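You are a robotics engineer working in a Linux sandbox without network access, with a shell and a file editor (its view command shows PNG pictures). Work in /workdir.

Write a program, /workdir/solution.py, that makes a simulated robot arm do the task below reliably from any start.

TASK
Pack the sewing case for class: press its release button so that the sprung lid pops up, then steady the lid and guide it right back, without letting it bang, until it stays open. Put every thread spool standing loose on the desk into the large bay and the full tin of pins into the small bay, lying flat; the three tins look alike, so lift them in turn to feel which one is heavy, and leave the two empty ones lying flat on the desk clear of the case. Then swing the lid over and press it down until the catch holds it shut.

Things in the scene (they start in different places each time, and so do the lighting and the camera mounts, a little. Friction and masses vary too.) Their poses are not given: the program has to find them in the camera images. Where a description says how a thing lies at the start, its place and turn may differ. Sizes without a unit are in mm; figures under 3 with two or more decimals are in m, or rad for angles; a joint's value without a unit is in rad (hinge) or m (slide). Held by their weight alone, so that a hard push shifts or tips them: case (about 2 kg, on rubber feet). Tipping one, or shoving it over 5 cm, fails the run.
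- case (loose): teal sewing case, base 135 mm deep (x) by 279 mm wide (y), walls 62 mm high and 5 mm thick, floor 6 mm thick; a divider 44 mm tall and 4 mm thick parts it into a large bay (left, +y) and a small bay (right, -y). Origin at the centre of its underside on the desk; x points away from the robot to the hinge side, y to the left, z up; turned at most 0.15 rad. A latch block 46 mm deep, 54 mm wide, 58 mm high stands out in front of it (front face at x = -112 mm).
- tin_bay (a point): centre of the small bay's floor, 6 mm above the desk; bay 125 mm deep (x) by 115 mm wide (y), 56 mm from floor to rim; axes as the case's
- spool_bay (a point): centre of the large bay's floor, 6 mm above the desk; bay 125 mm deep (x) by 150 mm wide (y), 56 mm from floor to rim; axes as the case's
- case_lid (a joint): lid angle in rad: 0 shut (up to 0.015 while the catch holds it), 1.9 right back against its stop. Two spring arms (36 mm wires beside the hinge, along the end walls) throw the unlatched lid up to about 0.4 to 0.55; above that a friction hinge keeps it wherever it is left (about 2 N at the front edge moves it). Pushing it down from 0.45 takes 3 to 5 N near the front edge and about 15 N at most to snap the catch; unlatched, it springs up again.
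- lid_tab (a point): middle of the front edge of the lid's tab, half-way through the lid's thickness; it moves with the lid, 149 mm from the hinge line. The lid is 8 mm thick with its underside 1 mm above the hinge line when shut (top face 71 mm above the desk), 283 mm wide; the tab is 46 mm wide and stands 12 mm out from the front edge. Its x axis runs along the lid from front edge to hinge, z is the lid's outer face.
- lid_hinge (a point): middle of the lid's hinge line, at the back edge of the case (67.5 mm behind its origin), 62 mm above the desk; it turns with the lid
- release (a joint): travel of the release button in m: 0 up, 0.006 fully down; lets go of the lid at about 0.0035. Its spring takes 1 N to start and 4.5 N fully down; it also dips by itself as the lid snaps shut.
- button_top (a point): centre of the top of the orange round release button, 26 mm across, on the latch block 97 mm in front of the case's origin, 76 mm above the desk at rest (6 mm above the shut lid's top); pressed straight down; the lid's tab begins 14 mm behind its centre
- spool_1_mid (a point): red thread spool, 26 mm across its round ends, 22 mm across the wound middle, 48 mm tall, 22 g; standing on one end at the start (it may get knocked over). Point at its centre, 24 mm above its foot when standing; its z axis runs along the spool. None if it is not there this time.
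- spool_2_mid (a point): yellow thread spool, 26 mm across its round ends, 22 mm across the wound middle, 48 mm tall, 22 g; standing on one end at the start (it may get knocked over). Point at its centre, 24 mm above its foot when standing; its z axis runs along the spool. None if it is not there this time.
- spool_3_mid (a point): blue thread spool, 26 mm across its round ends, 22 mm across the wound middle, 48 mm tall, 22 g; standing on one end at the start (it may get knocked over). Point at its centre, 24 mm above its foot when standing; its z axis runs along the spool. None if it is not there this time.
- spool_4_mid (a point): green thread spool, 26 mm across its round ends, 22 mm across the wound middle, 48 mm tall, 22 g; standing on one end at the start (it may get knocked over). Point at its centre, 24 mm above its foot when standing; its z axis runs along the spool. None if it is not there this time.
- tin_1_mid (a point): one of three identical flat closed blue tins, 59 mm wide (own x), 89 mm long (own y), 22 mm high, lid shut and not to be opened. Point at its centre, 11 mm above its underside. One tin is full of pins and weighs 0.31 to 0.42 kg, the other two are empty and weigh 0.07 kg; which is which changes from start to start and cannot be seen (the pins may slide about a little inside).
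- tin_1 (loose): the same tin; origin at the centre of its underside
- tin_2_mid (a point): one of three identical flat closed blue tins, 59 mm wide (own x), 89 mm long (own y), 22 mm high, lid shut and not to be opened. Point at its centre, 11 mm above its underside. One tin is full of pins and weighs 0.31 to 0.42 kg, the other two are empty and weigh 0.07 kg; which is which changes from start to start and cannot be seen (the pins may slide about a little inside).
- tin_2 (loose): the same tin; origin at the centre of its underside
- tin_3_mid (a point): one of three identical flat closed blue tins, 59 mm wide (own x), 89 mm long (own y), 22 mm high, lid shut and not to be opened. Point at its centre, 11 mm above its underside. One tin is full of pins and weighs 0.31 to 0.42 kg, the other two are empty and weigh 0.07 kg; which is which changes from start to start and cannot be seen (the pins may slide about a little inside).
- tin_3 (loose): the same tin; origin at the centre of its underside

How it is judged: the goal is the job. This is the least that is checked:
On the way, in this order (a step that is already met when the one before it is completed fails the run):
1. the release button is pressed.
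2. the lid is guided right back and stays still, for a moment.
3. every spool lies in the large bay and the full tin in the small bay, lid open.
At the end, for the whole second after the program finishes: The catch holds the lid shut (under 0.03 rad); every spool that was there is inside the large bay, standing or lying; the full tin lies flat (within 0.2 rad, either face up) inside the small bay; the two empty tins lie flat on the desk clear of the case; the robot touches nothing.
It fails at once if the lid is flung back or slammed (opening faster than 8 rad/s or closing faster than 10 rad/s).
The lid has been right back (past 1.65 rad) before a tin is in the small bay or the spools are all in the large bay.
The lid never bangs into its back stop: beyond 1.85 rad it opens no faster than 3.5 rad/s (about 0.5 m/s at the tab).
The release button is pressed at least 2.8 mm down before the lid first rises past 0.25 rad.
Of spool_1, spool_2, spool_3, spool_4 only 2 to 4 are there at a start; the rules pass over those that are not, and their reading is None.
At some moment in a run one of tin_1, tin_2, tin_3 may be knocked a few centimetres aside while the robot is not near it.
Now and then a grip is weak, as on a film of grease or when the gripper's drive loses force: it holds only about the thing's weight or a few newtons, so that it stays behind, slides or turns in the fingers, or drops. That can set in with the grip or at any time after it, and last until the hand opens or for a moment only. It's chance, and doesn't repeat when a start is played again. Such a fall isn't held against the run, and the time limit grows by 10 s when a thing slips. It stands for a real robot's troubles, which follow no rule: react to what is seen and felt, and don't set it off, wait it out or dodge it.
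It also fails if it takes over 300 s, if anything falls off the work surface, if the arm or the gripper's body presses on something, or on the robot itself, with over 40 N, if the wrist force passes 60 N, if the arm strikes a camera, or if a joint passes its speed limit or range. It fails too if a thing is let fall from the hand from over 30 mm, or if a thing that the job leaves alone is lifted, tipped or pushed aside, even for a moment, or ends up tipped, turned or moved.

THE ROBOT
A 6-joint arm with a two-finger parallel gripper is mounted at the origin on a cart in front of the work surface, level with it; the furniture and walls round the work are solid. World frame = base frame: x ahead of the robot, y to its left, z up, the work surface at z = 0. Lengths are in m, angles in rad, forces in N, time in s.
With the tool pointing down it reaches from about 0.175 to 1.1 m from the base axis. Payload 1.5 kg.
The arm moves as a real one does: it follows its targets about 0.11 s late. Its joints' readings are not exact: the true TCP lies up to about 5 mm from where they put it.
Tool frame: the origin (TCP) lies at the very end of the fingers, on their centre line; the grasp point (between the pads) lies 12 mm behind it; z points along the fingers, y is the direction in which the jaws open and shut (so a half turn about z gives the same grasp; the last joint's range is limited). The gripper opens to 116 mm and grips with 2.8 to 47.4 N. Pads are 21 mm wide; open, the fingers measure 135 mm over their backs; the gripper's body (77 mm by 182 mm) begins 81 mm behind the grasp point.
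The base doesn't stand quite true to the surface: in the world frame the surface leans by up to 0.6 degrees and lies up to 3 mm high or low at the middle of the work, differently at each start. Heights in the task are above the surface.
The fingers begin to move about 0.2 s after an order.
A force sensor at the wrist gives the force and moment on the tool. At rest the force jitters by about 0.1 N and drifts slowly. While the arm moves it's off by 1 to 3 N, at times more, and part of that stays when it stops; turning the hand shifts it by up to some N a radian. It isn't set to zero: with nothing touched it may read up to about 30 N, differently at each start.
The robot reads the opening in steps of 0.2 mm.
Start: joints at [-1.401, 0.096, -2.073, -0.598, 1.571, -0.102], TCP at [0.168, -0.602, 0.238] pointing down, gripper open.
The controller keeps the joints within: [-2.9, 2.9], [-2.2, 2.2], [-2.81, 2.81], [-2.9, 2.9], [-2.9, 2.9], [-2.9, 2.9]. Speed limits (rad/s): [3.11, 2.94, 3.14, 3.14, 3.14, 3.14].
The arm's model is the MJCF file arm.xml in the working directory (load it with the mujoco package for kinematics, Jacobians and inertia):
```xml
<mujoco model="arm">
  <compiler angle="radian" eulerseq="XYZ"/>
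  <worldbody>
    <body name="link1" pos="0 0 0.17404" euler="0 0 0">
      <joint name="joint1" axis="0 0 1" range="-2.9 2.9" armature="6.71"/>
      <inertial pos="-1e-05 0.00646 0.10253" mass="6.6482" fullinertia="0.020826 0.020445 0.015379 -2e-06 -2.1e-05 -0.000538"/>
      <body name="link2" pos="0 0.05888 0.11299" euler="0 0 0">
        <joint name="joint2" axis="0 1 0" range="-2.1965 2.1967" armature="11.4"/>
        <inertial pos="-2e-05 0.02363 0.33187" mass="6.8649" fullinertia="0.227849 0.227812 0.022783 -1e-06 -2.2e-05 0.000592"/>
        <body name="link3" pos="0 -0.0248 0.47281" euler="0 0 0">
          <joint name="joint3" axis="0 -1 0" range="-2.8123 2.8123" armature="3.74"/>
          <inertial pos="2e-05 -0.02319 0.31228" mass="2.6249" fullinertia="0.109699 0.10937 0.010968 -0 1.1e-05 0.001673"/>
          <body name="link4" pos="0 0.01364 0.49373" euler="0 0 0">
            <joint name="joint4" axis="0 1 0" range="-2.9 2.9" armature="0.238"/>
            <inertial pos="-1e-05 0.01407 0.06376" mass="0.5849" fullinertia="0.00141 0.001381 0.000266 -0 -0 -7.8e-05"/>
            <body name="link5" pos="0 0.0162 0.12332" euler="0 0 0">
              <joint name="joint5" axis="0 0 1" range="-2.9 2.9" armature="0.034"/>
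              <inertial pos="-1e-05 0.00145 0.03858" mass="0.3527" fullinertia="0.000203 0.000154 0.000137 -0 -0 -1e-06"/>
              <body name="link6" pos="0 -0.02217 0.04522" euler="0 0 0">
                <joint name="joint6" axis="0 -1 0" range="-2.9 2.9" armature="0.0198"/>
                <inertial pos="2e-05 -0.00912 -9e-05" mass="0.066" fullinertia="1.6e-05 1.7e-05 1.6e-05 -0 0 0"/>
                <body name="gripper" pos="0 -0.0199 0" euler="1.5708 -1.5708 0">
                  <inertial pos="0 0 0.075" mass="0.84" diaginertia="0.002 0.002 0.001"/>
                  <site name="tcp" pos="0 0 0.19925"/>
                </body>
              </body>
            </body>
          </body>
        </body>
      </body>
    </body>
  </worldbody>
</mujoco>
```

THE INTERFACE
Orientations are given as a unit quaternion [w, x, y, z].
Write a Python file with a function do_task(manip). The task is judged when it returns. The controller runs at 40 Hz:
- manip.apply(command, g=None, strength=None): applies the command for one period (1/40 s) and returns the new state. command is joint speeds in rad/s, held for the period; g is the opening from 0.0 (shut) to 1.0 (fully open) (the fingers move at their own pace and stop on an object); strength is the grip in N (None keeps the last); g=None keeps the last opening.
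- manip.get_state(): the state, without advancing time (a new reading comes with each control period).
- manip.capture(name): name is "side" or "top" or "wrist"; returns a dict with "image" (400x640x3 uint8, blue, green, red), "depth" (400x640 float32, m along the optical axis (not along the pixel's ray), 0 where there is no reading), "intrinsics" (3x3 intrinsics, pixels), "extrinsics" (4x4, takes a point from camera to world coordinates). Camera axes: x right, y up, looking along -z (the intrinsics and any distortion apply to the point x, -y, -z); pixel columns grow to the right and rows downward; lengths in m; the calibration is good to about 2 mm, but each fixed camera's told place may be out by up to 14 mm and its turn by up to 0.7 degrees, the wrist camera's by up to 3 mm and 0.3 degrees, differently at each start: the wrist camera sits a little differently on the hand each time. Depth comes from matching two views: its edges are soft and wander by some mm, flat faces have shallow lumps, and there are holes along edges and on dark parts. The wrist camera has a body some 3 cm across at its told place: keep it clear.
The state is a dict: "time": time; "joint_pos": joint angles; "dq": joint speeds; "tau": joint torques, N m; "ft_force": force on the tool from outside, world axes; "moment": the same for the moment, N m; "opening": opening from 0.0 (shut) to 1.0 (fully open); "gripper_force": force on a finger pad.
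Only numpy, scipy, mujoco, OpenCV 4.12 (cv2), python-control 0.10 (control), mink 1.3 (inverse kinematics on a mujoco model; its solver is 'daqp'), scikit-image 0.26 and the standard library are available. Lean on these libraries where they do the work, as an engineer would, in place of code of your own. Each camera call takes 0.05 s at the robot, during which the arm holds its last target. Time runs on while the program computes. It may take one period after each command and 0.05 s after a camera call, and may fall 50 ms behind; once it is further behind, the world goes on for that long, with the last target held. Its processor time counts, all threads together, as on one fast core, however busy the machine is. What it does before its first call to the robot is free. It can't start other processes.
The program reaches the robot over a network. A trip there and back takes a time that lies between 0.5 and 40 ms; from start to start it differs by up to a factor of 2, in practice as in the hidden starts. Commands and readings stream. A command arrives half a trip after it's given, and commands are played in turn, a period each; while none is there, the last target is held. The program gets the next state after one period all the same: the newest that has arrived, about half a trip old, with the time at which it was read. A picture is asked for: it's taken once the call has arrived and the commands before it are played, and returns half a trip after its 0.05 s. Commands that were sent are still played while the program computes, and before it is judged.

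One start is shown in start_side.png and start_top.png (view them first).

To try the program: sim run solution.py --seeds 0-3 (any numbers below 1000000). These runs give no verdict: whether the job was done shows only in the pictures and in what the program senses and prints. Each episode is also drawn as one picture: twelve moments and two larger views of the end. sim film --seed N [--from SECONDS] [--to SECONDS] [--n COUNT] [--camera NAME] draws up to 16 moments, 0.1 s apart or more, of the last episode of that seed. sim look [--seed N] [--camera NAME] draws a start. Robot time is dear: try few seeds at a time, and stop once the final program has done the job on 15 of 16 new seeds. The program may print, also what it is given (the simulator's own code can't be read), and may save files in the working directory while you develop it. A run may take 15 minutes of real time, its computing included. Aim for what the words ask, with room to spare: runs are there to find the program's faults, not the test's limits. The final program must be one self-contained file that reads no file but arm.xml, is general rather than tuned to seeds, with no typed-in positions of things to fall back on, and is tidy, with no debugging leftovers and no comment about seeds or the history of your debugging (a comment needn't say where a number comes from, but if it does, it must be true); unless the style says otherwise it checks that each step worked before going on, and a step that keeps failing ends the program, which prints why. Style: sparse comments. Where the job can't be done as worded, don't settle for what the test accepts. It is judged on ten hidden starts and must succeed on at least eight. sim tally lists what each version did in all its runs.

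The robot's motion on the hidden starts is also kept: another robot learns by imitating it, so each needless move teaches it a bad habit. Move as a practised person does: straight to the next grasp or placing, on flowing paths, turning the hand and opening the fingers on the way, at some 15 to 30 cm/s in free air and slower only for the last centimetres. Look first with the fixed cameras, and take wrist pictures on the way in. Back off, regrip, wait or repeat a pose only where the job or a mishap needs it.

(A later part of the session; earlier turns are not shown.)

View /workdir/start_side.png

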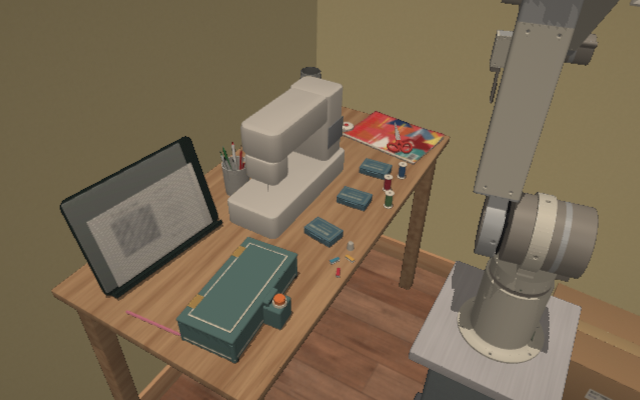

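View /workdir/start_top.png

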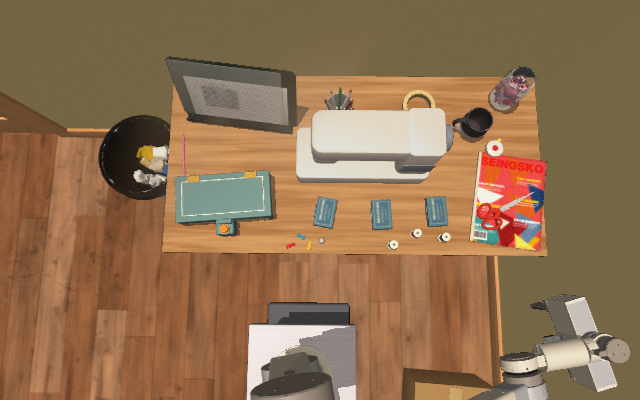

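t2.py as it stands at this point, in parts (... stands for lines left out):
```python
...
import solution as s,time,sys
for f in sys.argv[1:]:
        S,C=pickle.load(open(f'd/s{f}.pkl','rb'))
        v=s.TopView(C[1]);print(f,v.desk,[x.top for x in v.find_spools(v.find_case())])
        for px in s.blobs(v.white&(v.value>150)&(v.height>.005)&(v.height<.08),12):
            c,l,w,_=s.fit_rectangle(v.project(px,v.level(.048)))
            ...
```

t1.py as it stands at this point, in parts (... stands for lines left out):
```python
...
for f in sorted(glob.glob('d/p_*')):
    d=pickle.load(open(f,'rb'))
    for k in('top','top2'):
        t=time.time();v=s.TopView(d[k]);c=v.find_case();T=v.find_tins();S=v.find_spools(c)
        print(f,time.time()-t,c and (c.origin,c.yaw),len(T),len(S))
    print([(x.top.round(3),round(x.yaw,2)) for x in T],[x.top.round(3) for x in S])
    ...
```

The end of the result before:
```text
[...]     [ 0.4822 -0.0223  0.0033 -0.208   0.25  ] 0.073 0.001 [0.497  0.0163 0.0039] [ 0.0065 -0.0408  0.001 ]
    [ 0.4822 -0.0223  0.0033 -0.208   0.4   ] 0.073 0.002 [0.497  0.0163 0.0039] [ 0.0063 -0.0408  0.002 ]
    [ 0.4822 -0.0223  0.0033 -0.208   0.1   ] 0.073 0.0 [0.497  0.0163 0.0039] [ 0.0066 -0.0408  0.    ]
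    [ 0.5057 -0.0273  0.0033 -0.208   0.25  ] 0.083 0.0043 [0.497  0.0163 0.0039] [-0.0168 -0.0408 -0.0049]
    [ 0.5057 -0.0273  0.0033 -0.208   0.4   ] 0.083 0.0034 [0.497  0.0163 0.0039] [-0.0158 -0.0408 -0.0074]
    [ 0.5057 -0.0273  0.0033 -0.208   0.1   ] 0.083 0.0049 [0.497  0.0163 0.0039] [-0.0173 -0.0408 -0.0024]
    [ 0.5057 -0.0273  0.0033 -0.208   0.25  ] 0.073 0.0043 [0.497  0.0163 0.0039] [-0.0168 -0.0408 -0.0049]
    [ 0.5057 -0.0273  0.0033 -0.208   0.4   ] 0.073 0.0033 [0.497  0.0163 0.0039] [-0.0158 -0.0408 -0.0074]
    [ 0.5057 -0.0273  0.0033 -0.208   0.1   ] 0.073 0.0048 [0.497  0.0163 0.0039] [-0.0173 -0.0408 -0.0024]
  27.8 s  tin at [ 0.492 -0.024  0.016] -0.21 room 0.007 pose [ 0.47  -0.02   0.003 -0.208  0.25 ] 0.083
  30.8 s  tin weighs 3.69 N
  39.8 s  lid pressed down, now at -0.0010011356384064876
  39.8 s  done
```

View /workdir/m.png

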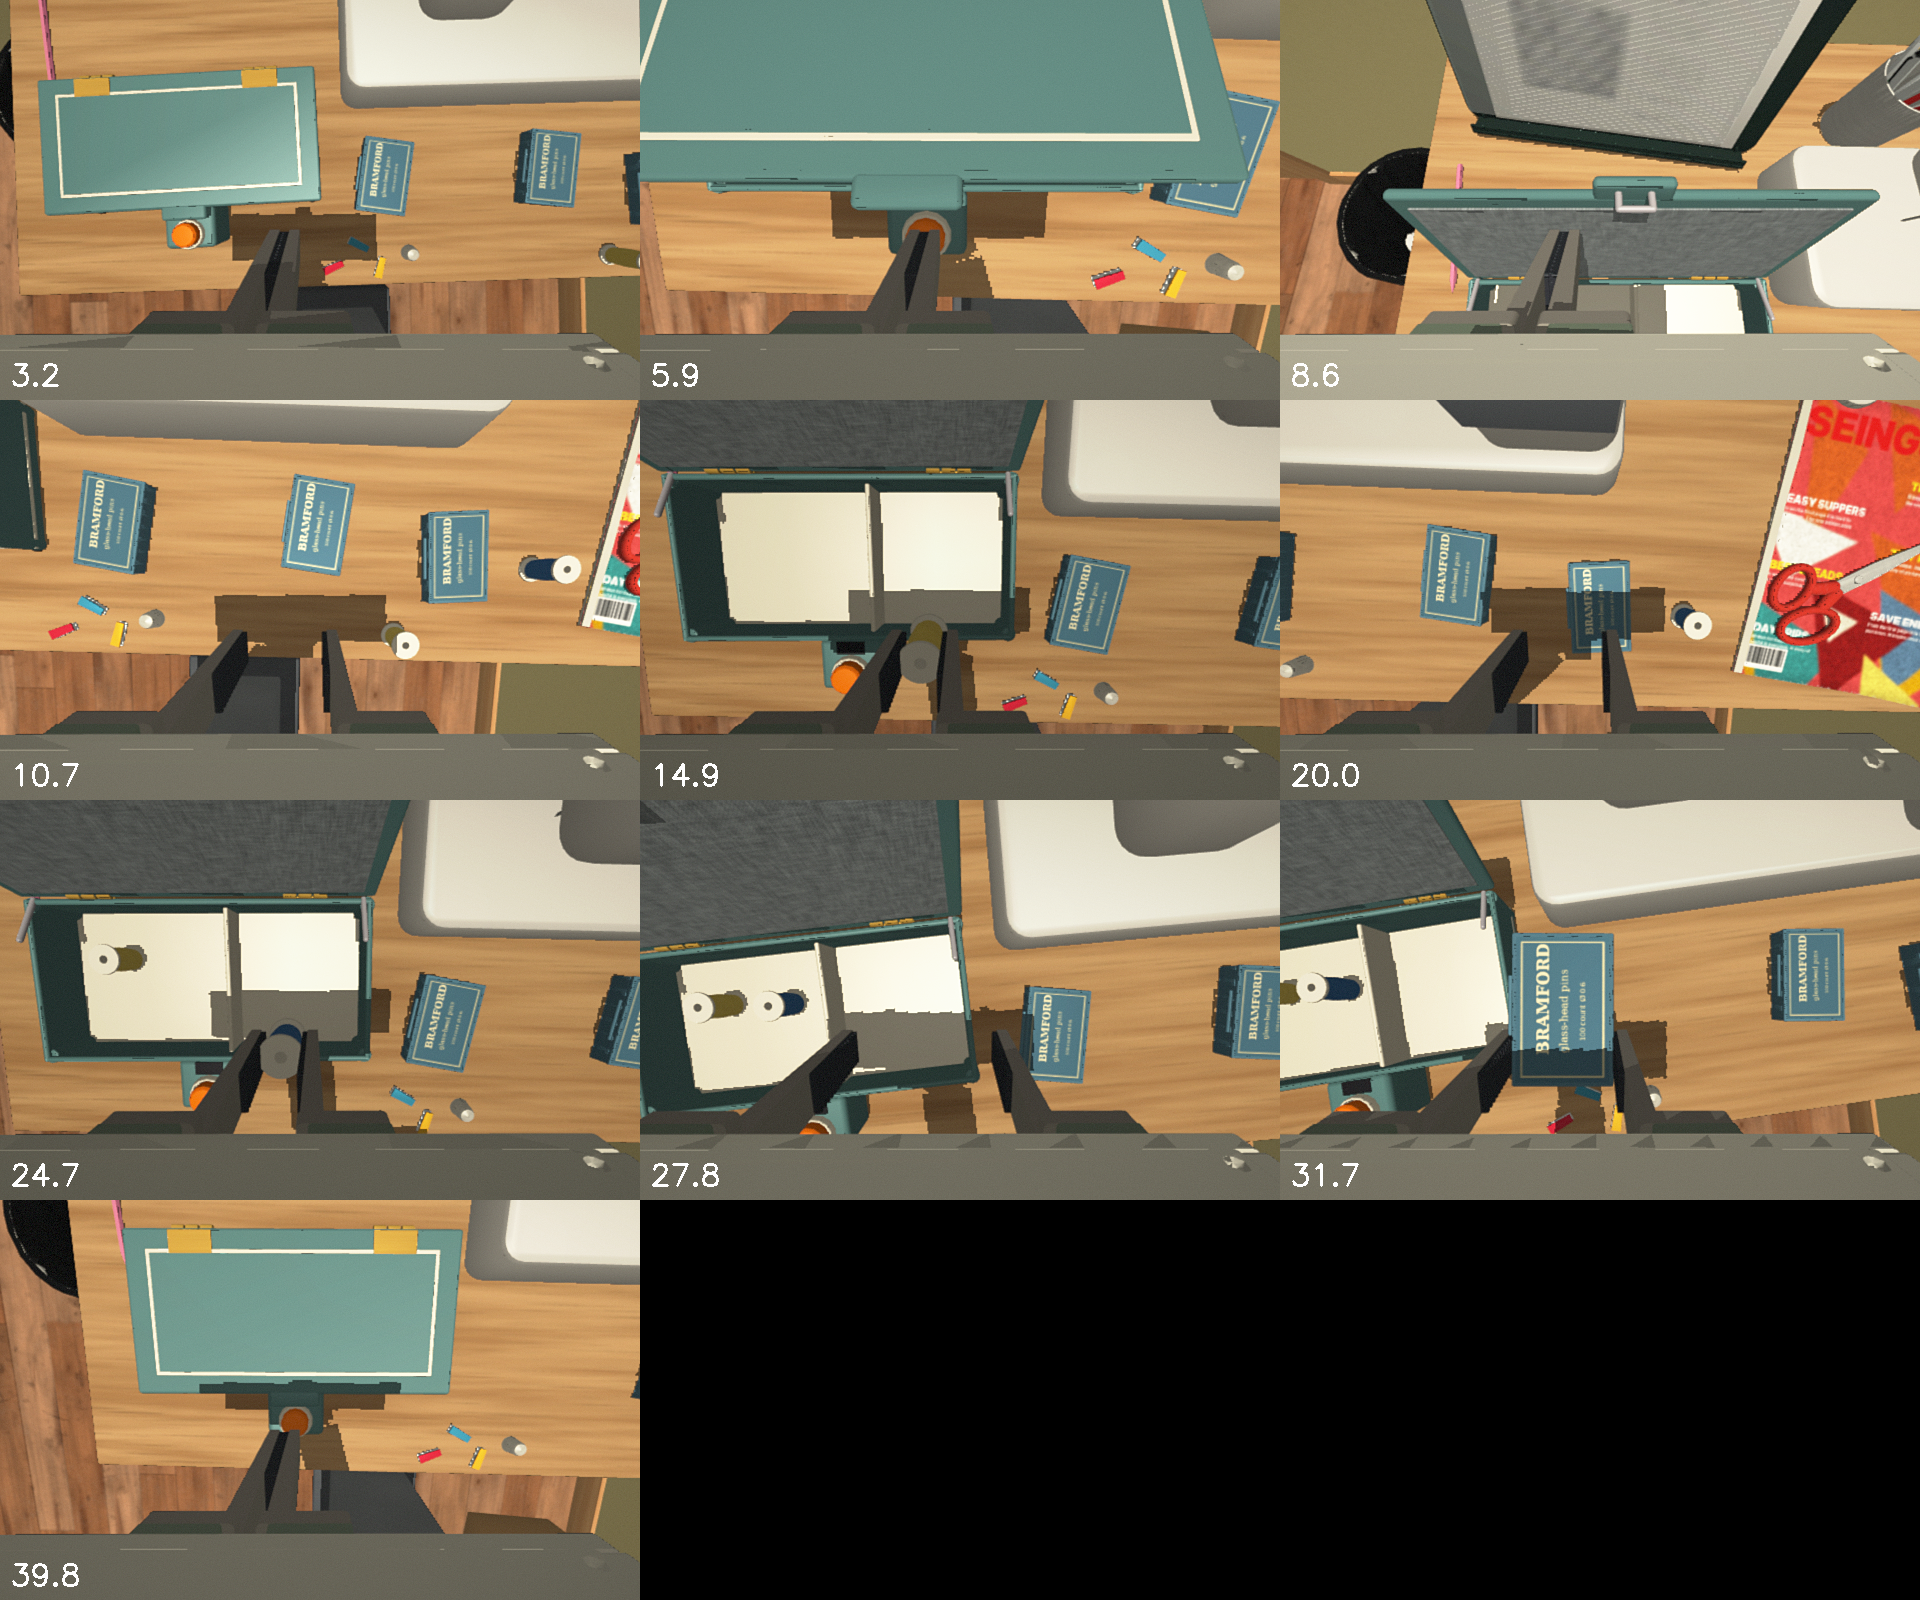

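```bash
cd /workdir; python - <<'E'
s=open('solution.py').read()
def rep(a,b):
    global s
    assert s.count(a)==1,(s.count(a),a)
    s=s.replace(a,b)
def between(a,b,new):
    global s
    i=s.index(a);j=s.index(b,i);s=s[:i]+new+s[j:]
rep("from dataclasses import dataclass","from dataclasses import dataclass, field")
rep("FAST, NEAR, SLOW, TURN = 0.28, 0.15, 0.06, 1.3","FAST, BRISK, NEAR, SLOW, CREEP = 0.28, 0.2, 0.15, 0.06, 0.015\nTURN_RATE = 1.3")
rep("/ TURN)","/ TURN_RATE)")
rep("0.149, 1.87","0.149, 1.89")
rep("STROKE = 0.116","STROKE, FINGER_DELAY = 0.116, 0.2")
rep('''def wrap_axis(''','''def frame(yaw, normal):
    side = np.cross(normal, heading(yaw))
    side /= np.linalg.norm(side)
    return np.column_stack([np.cross(side, normal), side, normal])


def wrap_axis(''')
between("    def settle(self","    def halt",'''    def settle(self, until=None, early=0.0):
        return self.wait(len(self.window) * DT - early, until)

''')
between("    def touch(self","class Case",'''    def touch(self, legs, stop, early=0.0):
        """Run the (poses, speed) legs and come to rest, at once if `stop` holds."""
        stopped = any(self.follow(*leg, stop) for leg in legs) or self.settle(stop, early)
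        if stopped:
            self.halt()
        return stopped


@dataclass(eq=False)
class Thing:
    top: np.ndarray
    yaw: float = 0.0
    normal: np.ndarray = field(default_factory=UP.copy)
    lying: bool = False
    weights: list = field(default_factory=list)

    @property
    def flat(self):
        return self.normal[2] > np.cos(0.1)

    @property
    def weight(self):
        return np.mean(self.weights)


''')
between("        side = np.cross(normal, heading(yaw))\n        side /= np.linalg.norm(side)\n        self.origin","    def world",'''        self.origin, self.yaw, self.rotation = origin, yaw, frame(yaw, normal)
        self.lid = 0.0

''')
between("    def holds(","    def covers",'''    def holds(self, thing, bay, half, ceiling):
        p = self.local(thing.top)
        return np.all(np.abs(p[:2] - bay[:2]) < half) and p[2] < ceiling

    def holds_spool(self, spool):
        return self.holds(spool, SPOOL_BAY, SPOOL_BAY_HALF, 0.061)

    def holds_tin(self, tin):
        return tin.flat and self.holds(tin, TIN_BAY, TIN_BAY_HALF, 0.036)

''')
rep('''tins.append(Thing(np.r_[centre, plane_z(plane, centre)], yaw,
                                      np.arccos(plane_normal(plane)[2])))''','''top = np.r_[centre, plane_z(plane, centre)]
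                    tins.append(Thing(top, yaw, plane_normal(plane)))''')
rep('''                slack = 0.008 + self.grain
                if abs(length - TIN_LENGTH) < slack and abs(width - TIN_WIDTH) < slack:
''','''                sizes, full = np.array([length, width]), np.array([TIN_LENGTH, TIN_WIDTH])
                slack = 0.008 + self.grain
                if np.all(sizes < full + slack) and np.all(sizes > full * plane_normal(plane)[2] - slack):
''')
between("    def find_spools(self, case):","    def tall_things",'''    def find_spools(self, case, tins):
        peaks = cv2.dilate(np.where(self.valid, self.height, 0), np.ones((3, 3), np.uint8))
        spools = []
        for pixels in blobs(self.white & (self.value > 170), 25):
            if len(pixels[0]) < 160 and 0.029 < np.percentile(peaks[pixels], 75) < 0.06:
                centre, length, width, _ = fit_rectangle(self.project(pixels, self.level(SPOOL_HEIGHT)))
                top = np.r_[centre, plane_z(self.desk, centre) + SPOOL_HEIGHT]
                if (width > 0.014 and length < 0.045 and not case.covers(top[None], 0.01)[0]
                        and all(gap(top, tin.top) > 0.04 for tin in tins)):
                    spools.append(Thing(top))
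        return spools

''')
rep("top.find_spools(self.case)","top.find_spools(self.case, self.tins)")
between("        mask = self.solid & (self.height > 0.005)","    def find_spools(self, case, tins):\n        mask",'''        mask = self.solid & (self.height > 0.006) & (self.height < 0.09)
        points = self.points[mask]
        known = case.covers(points, 0.005)
        for tin in tins:
            x, y, z = ((points - tin.top) @ frame(tin.yaw, tin.normal)).T
            known |= ((np.abs(x) < TIN_LENGTH / 2 + 0.005) & (np.abs(y) < TIN_WIDTH / 2 + 0.005)
                      & (z < 0.005))
        mask[mask] = ~known
        return morph(mask, cv2.MORPH_OPEN, 3)

''')
rep('''    def lid_angle(self, case):''','''    def hangs_level(self, top):
        """Whether the tin in the hand has a level top face at this point."""
        points = self.points[self.solid]
        x, y, _ = ((points - self.hand[:3, 3]) @ self.hand[:3, :3]).T
        points = points[(np.abs(x) < 0.025) & (np.abs(y) < 0.02)]
        if len(points) < 100:
            return False
        plane = fit_plane(points, [0.01, self.grain])
        return plane_normal(plane)[2] > np.cos(0.2) and abs(plane_z(plane, top) - top[2]) < 0.008

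    def lid_angle(self, case):''')
between("class Packer:","def do_task",'''class Packer:
    SPOOL_TILT, TIN_TILT, LID_TILT, PRESS_TILT = 0.1, 0.25, 0.55, 0.05
    CARRY = 0.125

    def __init__(self, manip):
        self.manip, self.arm = manip, Arm(manip)
        self.camera_in_hand = np.linalg.inv(self.arm.start) @ manip.capture("wrist")["extrinsics"]
        self.height_error = 0.0
        self.packed = self.spool_count = 0

    def say(self, text):
        print(f"{self.arm.state['time']:6.1f} s  {text}")

    # Looking

    def picture(self):
        shot = self.manip.capture("wrist")
        camera = np.array(shot["extrinsics"])
        camera[2, 3] -= self.height_error
        return WristView(dict(shot, extrinsics=camera), self.camera_in_hand, self.arm.width)

    def look(self):
        """Take a wrist picture and bring the tins and the loose spools up to date."""
        view = self.picture()
        tins = view.find_tins()
        near = [tin for tin in tins if gap(tin.top, view.eye) < 0.3]
        gaps = np.array([[gap(a.top, b.top) for b in self.tins] for a in near]).reshape(-1, 3)
        self.tins_seen = []
        for i, j in zip(*linear_sum_assignment(np.sqrt(gaps))):
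            known, seen = self.tins[j], near[i]
            if gaps[i, j] < 0.2:
                if gaps[i, j] > 0.015: self.say(f"DBG tin moved {known.top.round(3)} {seen.top.round(3)} {seen.yaw:.2f}")
                known.top, known.yaw, known.normal = seen.top, seen.yaw, seen.normal
                self.tins_seen.append(known)
        spools = [s for s in view.find_spools(self.case, tins) if gap(s.top, view.eye) < 0.3]
        loose = self.spools_seen = [s for s in spools if not self.case.holds_spool(s)]
        self.packed_seen = len(spools) - len(loose)
        self.spools = loose + [old for old in self.spools if not view.shows(old.top)
                               and all(gap(old.top, s.top) > 0.035 for s in loose)]
        return view

    def survey(self):
        for _ in range(TRIES):
            top = TopView(self.manip.capture("top"))
            self.case, self.tins = top.find_case(), top.find_tins()
            if self.case and len(self.tins) == 3:
                break
        else:
            raise StepFailed("the top camera does not show the case and three tins")
        self.spools = top.find_spools(self.case, self.tins)
        self.landmarks = np.array([self.case.origin] + [tin.top for tin in self.tins])
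        self.tall = top.tall_things(self.landmarks)
        self.say(f"found the case, three tins and {len(self.spools)} spools")

    def look_over(self, point):
        """Stop high above a point, a little short of it so that the fingers hide nothing."""
        arm = self.arm
        arm.fingers(0.09)
        self.rise(0.1)
        self.fly(hand_pose([point[0] - 0.04, point[1], self.case.origin[2] + 0.15], 0.0, 0.08))
        arm.settle()
        self.look()
        self.packed = max(self.packed, self.packed_seen)

    def search(self, found, what):
        for point in sorted(self.landmarks, key=lambda p: gap(p, self.arm.ref)):
            self.look_over(point)
            if found():
                return
        raise StepFailed(f"{what} is nowhere to be seen")

    def obstacles(self, view, around, tins=()):
        points = view.points[view.clutter(self.case, tins)]
        points = thin(points[np.linalg.norm(points[:, :2] - around[:2], axis=1) < 0.085], 0.004)
        fixed = np.vstack([self.case.outline(), self.tall])
        return np.vstack([points, fixed[np.linalg.norm(fixed[:, :2] - around[:2], axis=1) < 0.15]])

    # Moving

    def aloft(self, pose):
        return at_height(pose, self.case.origin[2] + self.CARRY)

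    def rise(self, height=CARRY):
        arm = self.arm
        if arm.ref[2] < self.case.origin[2] + height:
            arm.follow([at_height(arm.ref, self.case.origin[2] + height)], BRISK)

    def fly(self, goal, short=0.0):
        """Head for a pose, bowing the path away from tall things; stop `short` of it."""
        start = self.arm.ref
        away = start[:3] - goal[:3]
        goal = goal + np.r_[away * short / max(np.linalg.norm(away), short, 1e-6), 0, 0]
        shares = np.linspace(0, 1, 11)[1:, None]
        line, bulge = start + shares * (goal - start), 4 * shares * (1 - shares) * [1, 0, 0, 0, 0]
        for bow in np.linspace(0, min(0.08, 0.2 * gap(start, goal)), 5):
            path = line - bow * bulge
            if all(clearance(pose, 0.05, self.tall) > 0.025 for pose in path[1:-2]):
                break
        if bow: self.say(f"DBG bow {bow:.3f}")
        self.arm.follow(path, FAST)

    def approach(self, thing, yaw, tilt, width):
        """Fly towards a thing and look at it while still on the way in."""
        self.arm.fingers(width)
        pose = self.aloft(hand_pose(thing.top - 0.02 * heading(yaw), yaw, tilt))
        self.fly(at_height(pose, max(thing.top[2] + 0.06, min(pose[2], self.arm.ref[2]))), 0.02)
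        return self.look()

    def grasp(self, thing, pose, width, size, strength, early=0.0):
        """Come down on a thing and grip it; returns the empty hand's wrist force, or None."""
        arm = self.arm
        arm.fingers(width)
        in_case = self.case.covers(thing.top[None] * [1, 1, 0], 0.02)[0]
        above = at_height(pose, max(thing.top[2], self.case.origin[2] + 0.06 * in_case) + 0.04)
        if gap(arm.ref, pose) > 0.06:
            arm.follow([at_height(pose, max(above[2], arm.ref[2]))], BRISK)
        arm.follow([above], BRISK)
        arm.touch([([at_height(pose, pose[2] + 0.012)], 0.12), ([pose], SLOW)], arm.resisted(10), early)
        if arm.ref[2] < pose[2] + 0.008:
            arm.fingers(0.0, strength)
            arm.wait(FINGER_DELAY)
            empty = arm.force(5)
            arm.wait(0.8, lambda: arm.state["gripper_force"] > 0.6 * strength or arm.width < 0.5 * size)
            if abs(arm.width - size) < 0.008:
                arm.held_width = size
                return empty
            self.release(width)
        self.say("missed the grasp")
        self.rise()
        return None

    def release(self, width):
        arm = self.arm
        arm.held_width, held = None, arm.width
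        arm.fingers(width)
        arm.wait(0.8, lambda: arm.width > min(held + 0.004, width - 0.002))

    def set_down(self, pose, width):
        arm = self.arm
        legs = [([at_height(pose, pose[2] + 0.02)], NEAR), ([pose], 0.045)]
        if arm.touch(legs, arm.resisted(9), early=0.1) and arm.ref[2] > pose[2] + 0.005:
            # It has slid or turned in the fingers: a light grip lets it right itself.
            self.say("DBG early contact")
            arm.held_width = None
            arm.fingers(0.0, 4)
            arm.wait(FINGER_DELAY + 0.1)
            arm.touch([([pose], 0.03)], arm.resisted(12))
        self.release(width)

    # The lid

    def locate_case(self):
        arm, rough = self.arm, self.case
        arm.fingers(0.0, 20)
        row = np.mean([thing.top for thing in self.tins + self.spools], axis=0)
        over = hand_pose(rough.world(BUTTON + [-0.005, 0, 0.09]), rough.yaw, 0.27)
        self.fly(hand_pose([row[0] - 0.01, row[1], over[2] + 0.04], -0.3, 0.1))
        self.fly(over, 0.02)
        for attempt in range(TRIES):
            self.case = self.picture().find_case()
            if self.case:
                break
            arm.follow([at_height(over, over[2] + 0.03 * attempt)], NEAR)
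            arm.settle()
        else:
            raise StepFailed("the wrist camera does not show the shut case")
        # The case shows how far out the top camera is.
        shift = self.case.origin - rough.origin
        self.tall = self.tall + shift * [1, 1, 0]
        for thing in self.tins + self.spools:
            thing.top = thing.top + shift

    def press_button(self):
        """Press on the near side of the button, out of the way of the rising tab."""
        arm, case = self.arm, self.case
        for attempt in range(TRIES):
            button = hand_pose(case.world(BUTTON + [-0.005, 0, 0.0006]), case.yaw, self.PRESS_TILT)
            arm.follow([at_height(button, button[2] + 0.03)], NEAR)
            arm.follow([at_height(button, button[2] + 0.005)], 0.08)
            bottomed = arm.resisted(8)

            def met():
                return arm.state["gripper_force"] > 0.25 or bottomed()

            if arm.follow([at_height(button, button[2] - 0.012)], CREEP, met) or arm.settle(met):
                contact = arm.height()
                self.say(f"DBG contact {contact - button[2]:.4f}")
                if attempt == 0 and not bottomed():
                    # The touch shows how far out the wrist camera's heights are.
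                    self.height_error = np.clip(button[2] - contact, -0.005, 0.005)
                    case.origin[2] -= self.height_error
                arm.ref = at_height(button, contact - 0.006 - 0.001 * attempt)
                arm.touch([], bottomed)
            arm.follow([hand_pose(case.world(BUTTON + [-0.007, 0.01, 0.024]), case.yaw, 0.25)], NEAR)
            case.lid = self.picture().lid_angle(case) or 0.0
            self.say(f"button pressed, lid at {case.lid:.2f} rad")
            if case.lid > 0.25:
                return
        raise StepFailed("the lid does not pop up")

    def lid_path(self, start, end, opening):
        """Hand poses that keep the shut fingers against the lid as it swings."""
        case, poses, overlap = self.case, [], 0.019
        if opening:
            tilt, edge, face, side, y = self.LID_TILT, LID_REACH, LID_INNER, 1, 0.045
        else:
            tilt, edge, face, side, y = self.PRESS_TILT, TAB_REACH, LID_OUTER, -1, 0.0
        across, _, along = hand_rotation(case.yaw, tilt).T
        for angle in np.linspace(start, end, 30):
            # Either the lid's edge rests on the fingers' flank, or their tip on the lid's face.
            if (angle + tilt < np.pi / 2) == opening:
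                tip = case.on_lid(angle, edge, face, y) + overlap * along
            else:
                tip = case.on_lid(angle, edge - overlap, face, y)
            poses.append(hand_pose(tip - side * FINGER_HALF_WIDTH * across, case.yaw, tilt))
        return poses

    def open_lid(self):
        arm, case = self.arm, self.case
        back = np.r_[-heading(case.yaw), 0, 0]
        for _ in range(TRIES):
            path = self.lid_path(case.lid - 0.04, LID_BACK, opening=True)
            arm.follow([path[0] + 0.025 * back, path[0]], NEAR)
            arm.touch([(path[:3], SLOW), (path[3:-3], NEAR), (path[-3:], SLOW)], arm.resisted(13), 0.1)
            clear = arm.ref[:3] + case.rotation @ [-0.11, -0.05, 0]
            arm.follow([hand_pose(clear, case.yaw, 0.4)], BRISK)
            angle = self.picture().lid_angle(case)
            if angle is None:
                continue
            case.lid = angle
            self.say(f"lid guided back to {angle:.2f} rad")
            if angle > 1.75:
                return
        raise StepFailed("the lid does not stay right back")

    def shut_lid(self):
        arm, case = self.arm, self.case
        arm.fingers(0.0, 20)
        for attempt in range(TRIES):
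            path = self.lid_path(case.lid + 0.1, 0.06, opening=False)
            shut = self.lid_path(0.0, 0.0, opening=False)[0] - [0, 0, 0.001 + 0.0015 * attempt, 0, 0]
            top = max(case.on_lid(case.lid, TAB_REACH, LID_OUTER)[2], path[0][2]) + 0.03
            before = hand_pose(case.on_lid(case.lid, TAB_REACH, 0.0) - 0.04 * heading(case.yaw),
                               case.yaw, 0.15)
            arm.follow([at_height(before, top), at_height(path[0], top)], 0.23)
            arm.follow(path[:2], 0.1)
            arm.touch([(path[2:-2], NEAR), (path[-2:], SLOW), ([shut], CREEP)],
                      arm.resisted(22 + 3 * attempt))
            arm.follow([arm.ref + np.r_[0.08 * UP - 0.04 * heading(case.yaw), 0, 0]], BRISK)
            arm.settle()
            angle = self.picture().lid_angle(case)
            if angle is None:
                continue
            case.lid = angle
            self.say(f"lid pressed down and let go, now at {angle:.2f} rad")
            if angle < 0.1:
                return
        raise StepFailed("the catch does not hold the lid")

    # The spools

    def spool_grasps(self, spool):
        if spool.lying:
            yaws, depth, widths = axis_yaws(spool.yaw), 0.019, (0.062, 0.046, 0.036)
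        else:
            yaws = self.case.yaw + np.array(sorted(np.arange(-5, 6) * 0.3, key=abs))
            depth, widths = 0.021, (0.046, 0.038)
        for width, yaw in product(widths, yaws):
            tip = spool.top - depth * UP + 0.001 * heading(yaw)
            yield hand_pose(tip, yaw, self.SPOOL_TILT), width

    def spool_places(self, lift):
        spread = list(product((0.015, -0.028), (0.03, -0.03)))
        spread += product(np.linspace(0.025, -0.035, 5), np.linspace(0.036, -0.036, 7))
        for x, y in spread:
            tip = self.case.world(SPOOL_BAY + [x, y, lift])
            yield hand_pose(tip, self.case.yaw, self.SPOOL_TILT), 0.038

    def pack_spool(self, spool):
        arm, case = self.arm, self.case
        view = self.approach(spool, spool.yaw if spool.lying else case.yaw, self.SPOOL_TILT, 0.046)
        self.spools = [s for s in self.spools if s is not spool]
        near = [s for s in self.spools_seen if gap(s.top, spool.top) < 0.07]
        if not near:
            self.say("DBG not there")
            return False
        spool = min(near, key=lambda s: gap(s.top, spool.top))
        points = self.obstacles(view, spool.top)
        x, y, _ = ((points - spool.top) @ frame(spool.yaw, UP)).T
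        own = np.hypot(np.maximum(np.abs(x) - 0.018 * spool.lying, 0), y) < 0.019
        pose, width, room = choose(self.spool_grasps(spool), points[~own], 0.007)
        self.say(f"DBG spool at {spool.top.round(3)} lying {spool.lying} room {room:.3f} yaw {pose[3]:.2f}")
        if self.grasp(spool, pose, width, SPOOL_WIDTH, 12, early=FINGER_DELAY) is None:
            return False
        self.spools.remove(spool)
        self.spool_count = max(self.spool_count, self.packed + len(self.spools_seen))
        lift = pose[2] - spool.top[2] + (SPOOL_WIDTH if spool.lying else SPOOL_HEIGHT) + 0.001
        self.rise()
        bay = case.world(SPOOL_BAY)
        self.fly(self.aloft(hand_pose(bay - 0.025 * heading(case.yaw), case.yaw, pose[4])), 0.04)
        view = self.look()
        load = ((SPOOL_HEIGHT if spool.lying else SPOOL_WIDTH) / 2, SPOOL_WIDTH / 2, lift)
        place, width, room = choose(self.spool_places(lift), self.obstacles(view, bay), 0.006, load)
        self.say(f"DBG   place {case.local(place[:3]).round(3)} room {room:.3f} seen packed {self.packed_seen}")
        arm.follow([at_height(place, arm.ref[2] - 0.01)], BRISK)
        self.set_down(place, width)
        self.packed += 1
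        self.say(f"spool {self.packed} set in the large bay")
        self.rise(0.105)
        return True

    def pack_spools(self):
        failures = 0
        while self.spools or self.packed < self.spool_count:
            if failures > 2 * TRIES:
                raise StepFailed("a spool cannot be packed")
            if not self.spools:
                self.search(lambda: self.spools or self.packed >= self.spool_count, "a spool")
                continue
            try:
                failures += not self.pack_spool(min(self.spools, key=lambda s: gap(s.top, self.case.origin)))
            except Dropped:
                failures += 1
                self.say("the spool slipped out")
                self.look_over(self.arm.pose)

    # The tins

    def tin_grasps(self, tin):
        for shift, tilt, width, yaw in product((0, -0.012, 0.012, -0.024, 0.024), (self.TIN_TILT, 0.4, 0.1),
                                               (0.083, 0.071), axis_yaws(tin.yaw)):
            axes = frame(yaw, tin.normal)
            tip = tin.top + axes @ [shift + 0.002, 0, -0.013]
            yield hand_pose(tip, yaw, np.clip(tilt + np.arcsin(axes[2, 0]), -0.1, 0.55)), width

    def is_full(self, tin):
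        """One clear reading settles it; a doubtful one needs more readings or the other tins'."""
        if not tin.weights:
            return False
        others = [t.weight if t.weights else np.inf for t in self.tins if t is not tin]
        sure = FULL_WEIGHT - 0.5 if len(tin.weights) < 3 else (EMPTY_WEIGHT + FULL_WEIGHT) / 2
        return tin.weight > min(sure, max(others) + 1.0)

    def weigh(self, tin, empty, width):
        """Lift the gripped tin a little; keep it if it is the full one, else put it back."""
        arm, pose, lift = self.arm, self.arm.ref, 0.022
        arm.follow([at_height(pose, pose[2] + lift)], SLOW)
        arm.settle()
        arm.wait(0.15)
        level = self.picture().hangs_level(tin.top + lift * UP)
        arm.wait(0.15)
        loaded = arm.force(10)
        if level:
            tin.weights.append(empty[2] - loaded[2])
            self.say(f"tin weighs {tin.weights[-1]:.1f} N")
            if self.is_full(tin):
                return True
        else:
            self.say("the tin slid in the fingers")
        arm.touch([([pose], SLOW)], arm.resisted(9), early=0.1)
        self.release(width)
        if level:
            arm.wait(3 * DT)
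            tin.weights.append(arm.force(3)[2] - loaded[2])
            self.say(f"DBG second {tin.weights[-1]:.1f} N")
        self.rise(0.08)
        return False

    def next_tin(self):
        likely = [t for t in self.tins if t.weights and t.weight > (EMPTY_WEIGHT + FULL_WEIGHT) / 2]
        untried = [t for t in self.tins if not t.weights]
        if untried and not likely:
            return min(untried, key=lambda t: gap(t.top, self.arm.ref))
        return max(likely or self.tins, key=lambda t: t.weight)

    def try_tin(self, tin):
        """Pick the tin up, and stow it if it is the full one."""
        arm, case = self.arm, self.case
        view = self.approach(tin, tin.yaw, self.TIN_TILT, 0.083)
        if tin not in self.tins_seen:
            return self.find_tin(tin)
        pose, width, room = choose(self.tin_grasps(tin), self.obstacles(view, tin.top, [tin]), 0.005)
        self.say(f"DBG tin at {tin.top.round(3)} {tin.yaw:.2f} room {room:.3f} pose {pose.round(3)} {width}")
        empty = self.grasp(tin, pose, width, TIN_WIDTH, 40)
        if empty is None or not (self.is_full(tin) or self.weigh(tin, empty, width)):
            return
        self.rise(max(self.CARRY, tin.top[2] + 0.06))
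        axes = frame(pose[3], tin.normal)
        tip = TIN_BAY + (pose[:3] - tin.top) @ axes + [-0.003, 0, TIN_HEIGHT + 0.0005]
        tilt = np.clip(pose[4] - np.arcsin(axes[2, 0]), 0.1, 0.45)
        place = hand_pose(case.world(tip), case.yaw, tilt)
        self.fly(self.aloft(place))
        self.set_down(place, 0.074)
        tin.top, tin.yaw = case.world(TIN_BAY + TIN_HEIGHT * UP), case.yaw
        self.rise(0.16)
        self.look()
        if tin not in self.tins_seen:
            self.find_tin(tin)
        self.say(f"DBG placed {case.local(tin.top).round(3)} {tin.normal.round(2)} spools {self.packed_seen}/{self.packed}")

    def find_tin(self, tin):
        self.say("DBG find tin")
        self.look_over(tin.top)
        if tin not in self.tins_seen:
            self.search(lambda: tin in self.tins_seen, "a tin")

    def pack_tin(self):
        for _ in range(3 + 2 * TRIES):
            tin = self.next_tin()
            try:
                self.try_tin(tin)
            except Dropped:
                self.say("the tin slipped out")
                tin.top = at_height(self.arm.pose, tin.top[2])[:3]
                self.find_tin(tin)
            if self.is_full(tin) and self.case.holds_tin(tin):
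                self.say("the full tin lies in the small bay")
                return
        raise StepFailed("the full tin cannot be packed")

    def run(self):
        self.survey()
        self.locate_case()
        self.press_button()
        self.open_lid()
        self.pack_spools()
        self.pack_tin()
        self.pack_spools()
        self.shut_lid()
        self.say("the case is packed and shut")


''')
rep("from scipy.spatial","from scipy.optimize import linear_sum_assignment\nfrom scipy.spatial")
rep('''def gap(a''','''def axis_yaws(yaw):
    """The hand yaws along an axis that the last joint can reach."""
    return [y for y in (yaw, yaw - np.sign(yaw) * np.pi) if abs(y) < 1.9]


def gap(a''')
open('solution.py','w').write(s)
E
sed -i 's/v.find_spools(v.find_case())/v.find_spools(v.find_case(),v.find_tins())/' t2.py; python t2.py 1 2 3 4 5| grep array; sed -i 's/S=v.find_spools(c)/S=v.find_spools(c,T)/' t1.py; python t1.py | grep ^d/ | awk '{print $(NF)}' | xargs;  ./run.sh 6-11
```

```text
1 [-0.0122  0.0053  0.0001] [array([ 0.431 , -0.1397,  0.0421]), array([ 0.4152, -0.4369,  0.0407]), array([ 0.4011, -0.2348,  0.0419])]
2 [0.002  0.0091 0.0064] [array([ 0.4547, -0.1262,  0.0542]), array([ 0.4404, -0.2929,  0.0526]), array([ 0.4216, -0.167 ,  0.0537])]
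3 [ 0.006  -0.0063  0.0025] [array([ 0.4618, -0.4603,  0.0561]), array([ 0.3873, -0.318 ,  0.0548])]
4 [-0.0094 -0.0013 -0.008 ] [array([ 0.4244, -0.1371,  0.0361]), array([ 0.3982, -0.2991,  0.0366]), array([ 0.3891, -0.2121,  0.0366]), array([ 0.3847, -0.387 ,  0.0368])]
5 [-0.0009  0.0077 -0.0098] [array([ 0.4263, -0.3002,  0.0355]), array([ 0.4245, -0.2469,  0.0359]), array([ 0.4024, -0.1674,  0.0365])]
3 3 2 2 3 3 4 4 3 3 4 4
seed 6: ran (56.87 s)
  peaks (forces smoothed over 0.04 s; joint_speed as a share of its limit): {'wrist_N': 19.88, 'joint_speed': 0.48}
  printed:
       0.0 s  found the case, three tins and 4 spools
       5.3 s  DBG contact -0.0035
       6.0 s  button pressed, lid at 0.46 rad
       9.0 s  lid guided back to 1.87 rad
      10.4 s  DBG spool at [ 0.428 -0.127  0.047] lying False room 0.030 yaw -0.05
      14.0 s  DBG   place [0.015 0.09  0.034] room 0.013 seen packed 0
      15.9 s  spool 1 set in the large bay
      18.3 s  DBG spool at [ 0.396 -0.207  0.047] lying False room 0.039 yaw -0.05
      22.1 s  DBG   place [0.015 0.029 0.034] room 0.013 seen packed 1
      23.9 s  spool 2 set in the large bay
      26.5 s  DBG spool at [ 0.411 -0.354  0.046] lying False room 0.024 yaw -0.05
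      30.8 s  DBG   place [-0.028  0.089  0.034] room 0.017 seen packed 2
      32.7 s  spool 3 set in the large bay
      35.8 s  DBG spool at [ 0.432 -0.421  0.046] lying False room 0.011 yaw -0.05
      40.4 s  DBG   place [-0.028  0.03   0.034] room 0.017 seen packed 3
      42.0 s  spool 4 set in the large bay
      43.5 s  DBG tin at [ 0.49  -0.045  0.021] -0.13 room 0.054 pose [ 0.492 -0.045  0.008 -0.129  0.238] 0.083
      46.5 s  tin weighs 3.0 N
      50.2 s  DBG placed [-0.002 -0.077  0.028] [ 0.01 -0.    1.  ] spools 3/4
      50.2 s  the full tin lies in the small bay
      55.5 s  lid pressed down and let go, now at 0.00 rad
      55.5 s  the case is packed and shut
    LOG d/r_cd4084.pkl
seed 7: ran (54.67 s, 0.07 s of it while the program computed)
  peaks (forces smoothed over 0.04 s; joint_speed as a share of its limit): {'wrist_N': 17.09, 'joint_speed': 0.59}
  printed:
       0.0 s  found the case, three tins and 3 spools
       5.2 s  DBG contact -0.0030
       5.8 s  button pressed, lid at 0.46 rad
       8.9 s  lid guided back to 1.87 rad
      10.5 s  DBG spool at [ 0.397 -0.194  0.044] lying False room 0.014 yaw 0.13
      14.3 s  DBG   place [0.015 0.09  0.034] room 0.012 seen packed 0
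      16.3 s  spool 1 set in the large bay
      18.7 s  DBG spool at [ 0.394 -0.253  0.044] lying False room 0.032 yaw 0.13
      22.7 s  DBG   place [0.015 0.029 0.034] room 0.012 seen packed 1
      24.5 s  spool 2 set in the large bay
      27.3 s  DBG spool at [ 0.393 -0.412  0.042] lying False room 0.054 yaw 0.13
      31.8 s  DBG   place [-0.028  0.09   0.034] room 0.017 seen packed 2
      33.7 s  spool 3 set in the large bay
      35.6 s  DBG tin at [ 0.492 -0.107  0.02 ] 0.01 room 0.045 pose [ 0.494 -0.107  0.007  0.007  0.246] 0.083
      38.6 s  tin weighs 0.6 N
      39.7 s  DBG second 0.9 N
      40.5 s  DBG tin at [ 0.483 -0.242  0.019] -0.01 room 0.024 pose [ 0.485 -0.242  0.006 -0.011  0.244] 0.083
      43.4 s  tin weighs 3.0 N
      47.9 s  DBG placed [-0.001 -0.076  0.029] [ 0. -0.  1.] spools 3/3
      47.9 s  the full tin lies in the small bay
      53.2 s  lid pressed down and let go, now at 0.01 rad
      53.2 s  the case is packed and shut
    LOG d/r_816e32.pkl
seed 8: ran (48.04 s)
  peaks (forces smoothed over 0.04 s; joint_speed as a share of its limit): {'wrist_N': 16.38, 'joint_speed': 0.58}
  printed:
       0.0 s  found the case, three tins and 3 spools
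       5.2 s  DBG contact -0.0041
       5.9 s  button pressed, lid at 0.45 rad
       8.9 s  lid guided back to 1.87 rad
      10.2 s  DBG spool at [ 0.431 -0.114  0.044] lying False room 0.011 yaw 0.07
      13.6 s  DBG   place [0.015 0.089 0.034] room 0.013 seen packed 0
      15.6 s  spool 1 set in the large bay
      18.0 s  DBG spool at [ 0.418 -0.254  0.044] lying False room 0.007 yaw -0.83
      22.4 s  DBG   place [0.015 0.029 0.034] room 0.013 seen packed 1
      24.2 s  spool 2 set in the large bay
      26.9 s  DBG tin moved [ 0.456 -0.4    0.022] [ 0.464 -0.301  0.018] -0.14
      26.9 s  DBG spool at [ 0.388 -0.401  0.044] lying False room 1.000 yaw 0.07
      31.3 s  DBG   place [-0.028  0.089  0.034] room 0.018 seen packed 2
      33.3 s  spool 3 set in the large bay
      34.8 s  DBG tin at [ 0.491 -0.04   0.018] 0.11 room 0.047 pose [ 0.492 -0.04   0.005  0.112  0.239] 0.083
      37.8 s  tin weighs 4.2 N
      41.3 s  DBG placed [ 0.001 -0.076  0.028] [0.01 0.   1.  ] spools 3/3
      41.3 s  the full tin lies in the small bay
      46.7 s  lid pressed down and let go, now at 0.00 rad
      46.7 s  the case is packed and shut
    LOG d/r_755090.pkl
seed 9: ran (57.38 s, 0.05 s of it while the program computed)
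  peaks (forces smoothed over 0.04 s; joint_speed as a share of its limit): {'wrist_N': 16.55, 'joint_speed': 0.55}
  printed:
       0.0 s  found the case, three tins and 4 spools
       5.2 s  DBG contact -0.0019
       5.9 s  button pressed, lid at 0.46 rad
       8.9 s  lid guided back to 1.87 rad
      10.4 s  DBG spool at [ 0.398 -0.148  0.044] lying False room 0.046 yaw 0.07
      14.0 s  DBG   place [0.015 0.09  0.034] room 0.014 seen packed 0
      16.0 s  spool 1 set in the large bay
      18.5 s  DBG spool at [ 0.438 -0.274  0.044] lying False room 0.006 yaw 0.07
      22.5 s  DBG   place [0.015 0.029 0.034] room 0.014 seen packed 1
      24.3 s  spool 2 set in the large bay
      27.0 s  DBG spool at [ 0.402 -0.359  0.045] lying False room 0.033 yaw 0.07
      31.3 s  DBG   place [-0.028  0.089  0.034] room 0.018 seen packed 2
      33.2 s  spool 3 set in the large bay
      36.3 s  DBG spool at [ 0.447 -0.439  0.045] lying False room 0.013 yaw 0.07
      40.8 s  DBG   place [-0.028  0.03   0.034] room 0.016 seen packed 3
      42.5 s  spool 4 set in the large bay
      43.9 s  DBG tin at [ 0.486 -0.034  0.018] 0.25 room 0.045 pose [ 0.488 -0.033  0.005  0.249  0.24 ] 0.083
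      46.9 s  tin weighs 3.8 N
      50.6 s  DBG placed [-0.002 -0.078  0.028] [0.01 0.01 1.  ] spools 3/4
      50.6 s  the full tin lies in the small bay
      55.9 s  lid pressed down and let go, now at 0.01 rad
      55.9 s  the case is packed and shut
    LOG d/r_9d6173.pkl
seed 10: ran (74.12 s)
  peaks (forces smoothed over 0.04 s; joint_speed as a share of its limit): {'wrist_N': 15.68, 'joint_speed': 0.52}
  printed:
       0.0 s  found the case, three tins and 4 spools
       5.1 s  DBG contact -0.0015
       5.8 s  button pressed, lid at 0.45 rad
       8.8 s  lid guided back to 1.87 rad
       9.9 s  DBG not there
       9.9 s  DBG bow 0.040
      11.8 s  DBG spool at [ 0.414 -0.158  0.045] lying False room 0.021 yaw -0.12
      15.3 s  DBG   place [0.015 0.089 0.034] room 0.014 seen packed 0
      17.2 s  spool 1 set in the large bay
      19.9 s  DBG tin moved [ 0.482 -0.22   0.019] [ 0.529 -0.234  0.018] 0.05
      19.9 s  DBG spool at [ 0.402 -0.359  0.044] lying False room 0.027 yaw -0.12
      24.0 s  DBG   place [-0.028  0.089  0.034] room 0.017 seen packed 0
      25.9 s  spool 2 set in the large bay
      28.8 s  DBG spool at [ 0.401 -0.431  0.044] lying False room 0.033 yaw -0.12
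      33.2 s  DBG   place [-0.028  0.029  0.034] room 0.017 seen packed 2
      34.8 s  spool 3 set in the large bay
      36.4 s  DBG tin at [ 0.492 -0.113  0.019] 0.15 room 0.038 pose [ 0.494 -0.112  0.006  0.15   0.238] 0.083
      39.3 s  tin weighs 0.7 N
      40.4 s  DBG second 0.7 N
      41.2 s  DBG tin at [ 0.528 -0.232  0.018] 0.05 room 0.009 pose [ 0.53  -0.232  0.005  0.048  0.239] 0.083
      44.1 s  tin weighs 3.0 N
      46.6 s  DBG early contact
      50.0 s  DBG placed [-0.007 -0.076  0.022] [ 0.01 -0.    1.  ] spools 2/3
      50.0 s  the full tin lies in the small bay
      72.7 s  stopped: the catch does not hold the lid
    LOG d/r_8daa0e.pkl
seed 11: ran (57.49 s)
  peaks (forces smoothed over 0.04 s; joint_speed as a share of its limit): {'wrist_N': 14.61, 'joint_speed': 0.56}
  printed:
       0.0 s  found the case, three tins and 3 spools
       4.9 s  DBG contact 0.0006
       5.6 s  button pressed, lid at 0.47 rad
       8.6 s  lid guided back to 1.86 rad
      10.1 s  DBG spool at [ 0.392 -0.195  0.042] lying False room 0.039 yaw -0.16
      13.8 s  DBG   place [0.015 0.089 0.034] room 0.011 seen packed 0
      15.7 s  spool 1 set in the large bay
      18.1 s  DBG spool at [ 0.412 -0.279  0.043] lying False room 0.027 yaw -0.16
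      22.0 s  DBG   place [0.015 0.029 0.034] room 0.011 seen packed 1
      23.8 s  spool 2 set in the large bay
      26.6 s  DBG tin moved [ 0.467 -0.414  0.018] [ 0.533 -0.403  0.017] 0.27
      26.6 s  DBG spool at [ 0.38  -0.464  0.043] lying False room 0.036 yaw -0.16
      31.1 s  DBG   place [-0.028  0.089  0.034] room 0.018 seen packed 2
      33.0 s  spool 3 set in the large bay
      34.6 s  DBG tin at [ 0.482 -0.084  0.017] -0.16 room 0.057 pose [ 0.484 -0.085  0.004 -0.162  0.249] 0.083
      37.2 s  the tin slipped out
      37.2 s  DBG find tin
      38.4 s  DBG tin at [ 0.484 -0.088  0.016] -0.16 room 0.056 pose [ 0.486 -0.088  0.003 -0.159  0.251] 0.083
      41.6 s  tin weighs 0.9 N
      42.7 s  DBG second 0.8 N
      43.5 s  DBG tin at [ 0.498 -0.256  0.017] -0.01 room 0.031 pose [ 0.5   -0.256  0.004 -0.009  0.248] 0.083
      46.5 s  tin weighs 3.3 N
      50.7 s  DBG placed [-0.    -0.078  0.028] [0.   0.01 1.  ] spools 3/3
      50.7 s  the full tin lies in the small bay
      56.1 s  lid pressed down and let go, now at 0.01 rad
      56.1 s  the case is packed and shut
    LOG d/r_291ef0.pkl
seed 6 drawn, picture: /workdir/pics/film_18_6.png
seed 7 drawn, picture: /workdir/pics/film_18_7.png
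seed 8 drawn, picture: /workdir/pics/film_18_8.png
seed 9 drawn, picture: /workdir/pics/film_18_9.png
seed 10 drawn, picture: /workdir/pics/film_18_10.png
seed 11 drawn, picture: /workdir/pics/film_18_11.png
6 run
```

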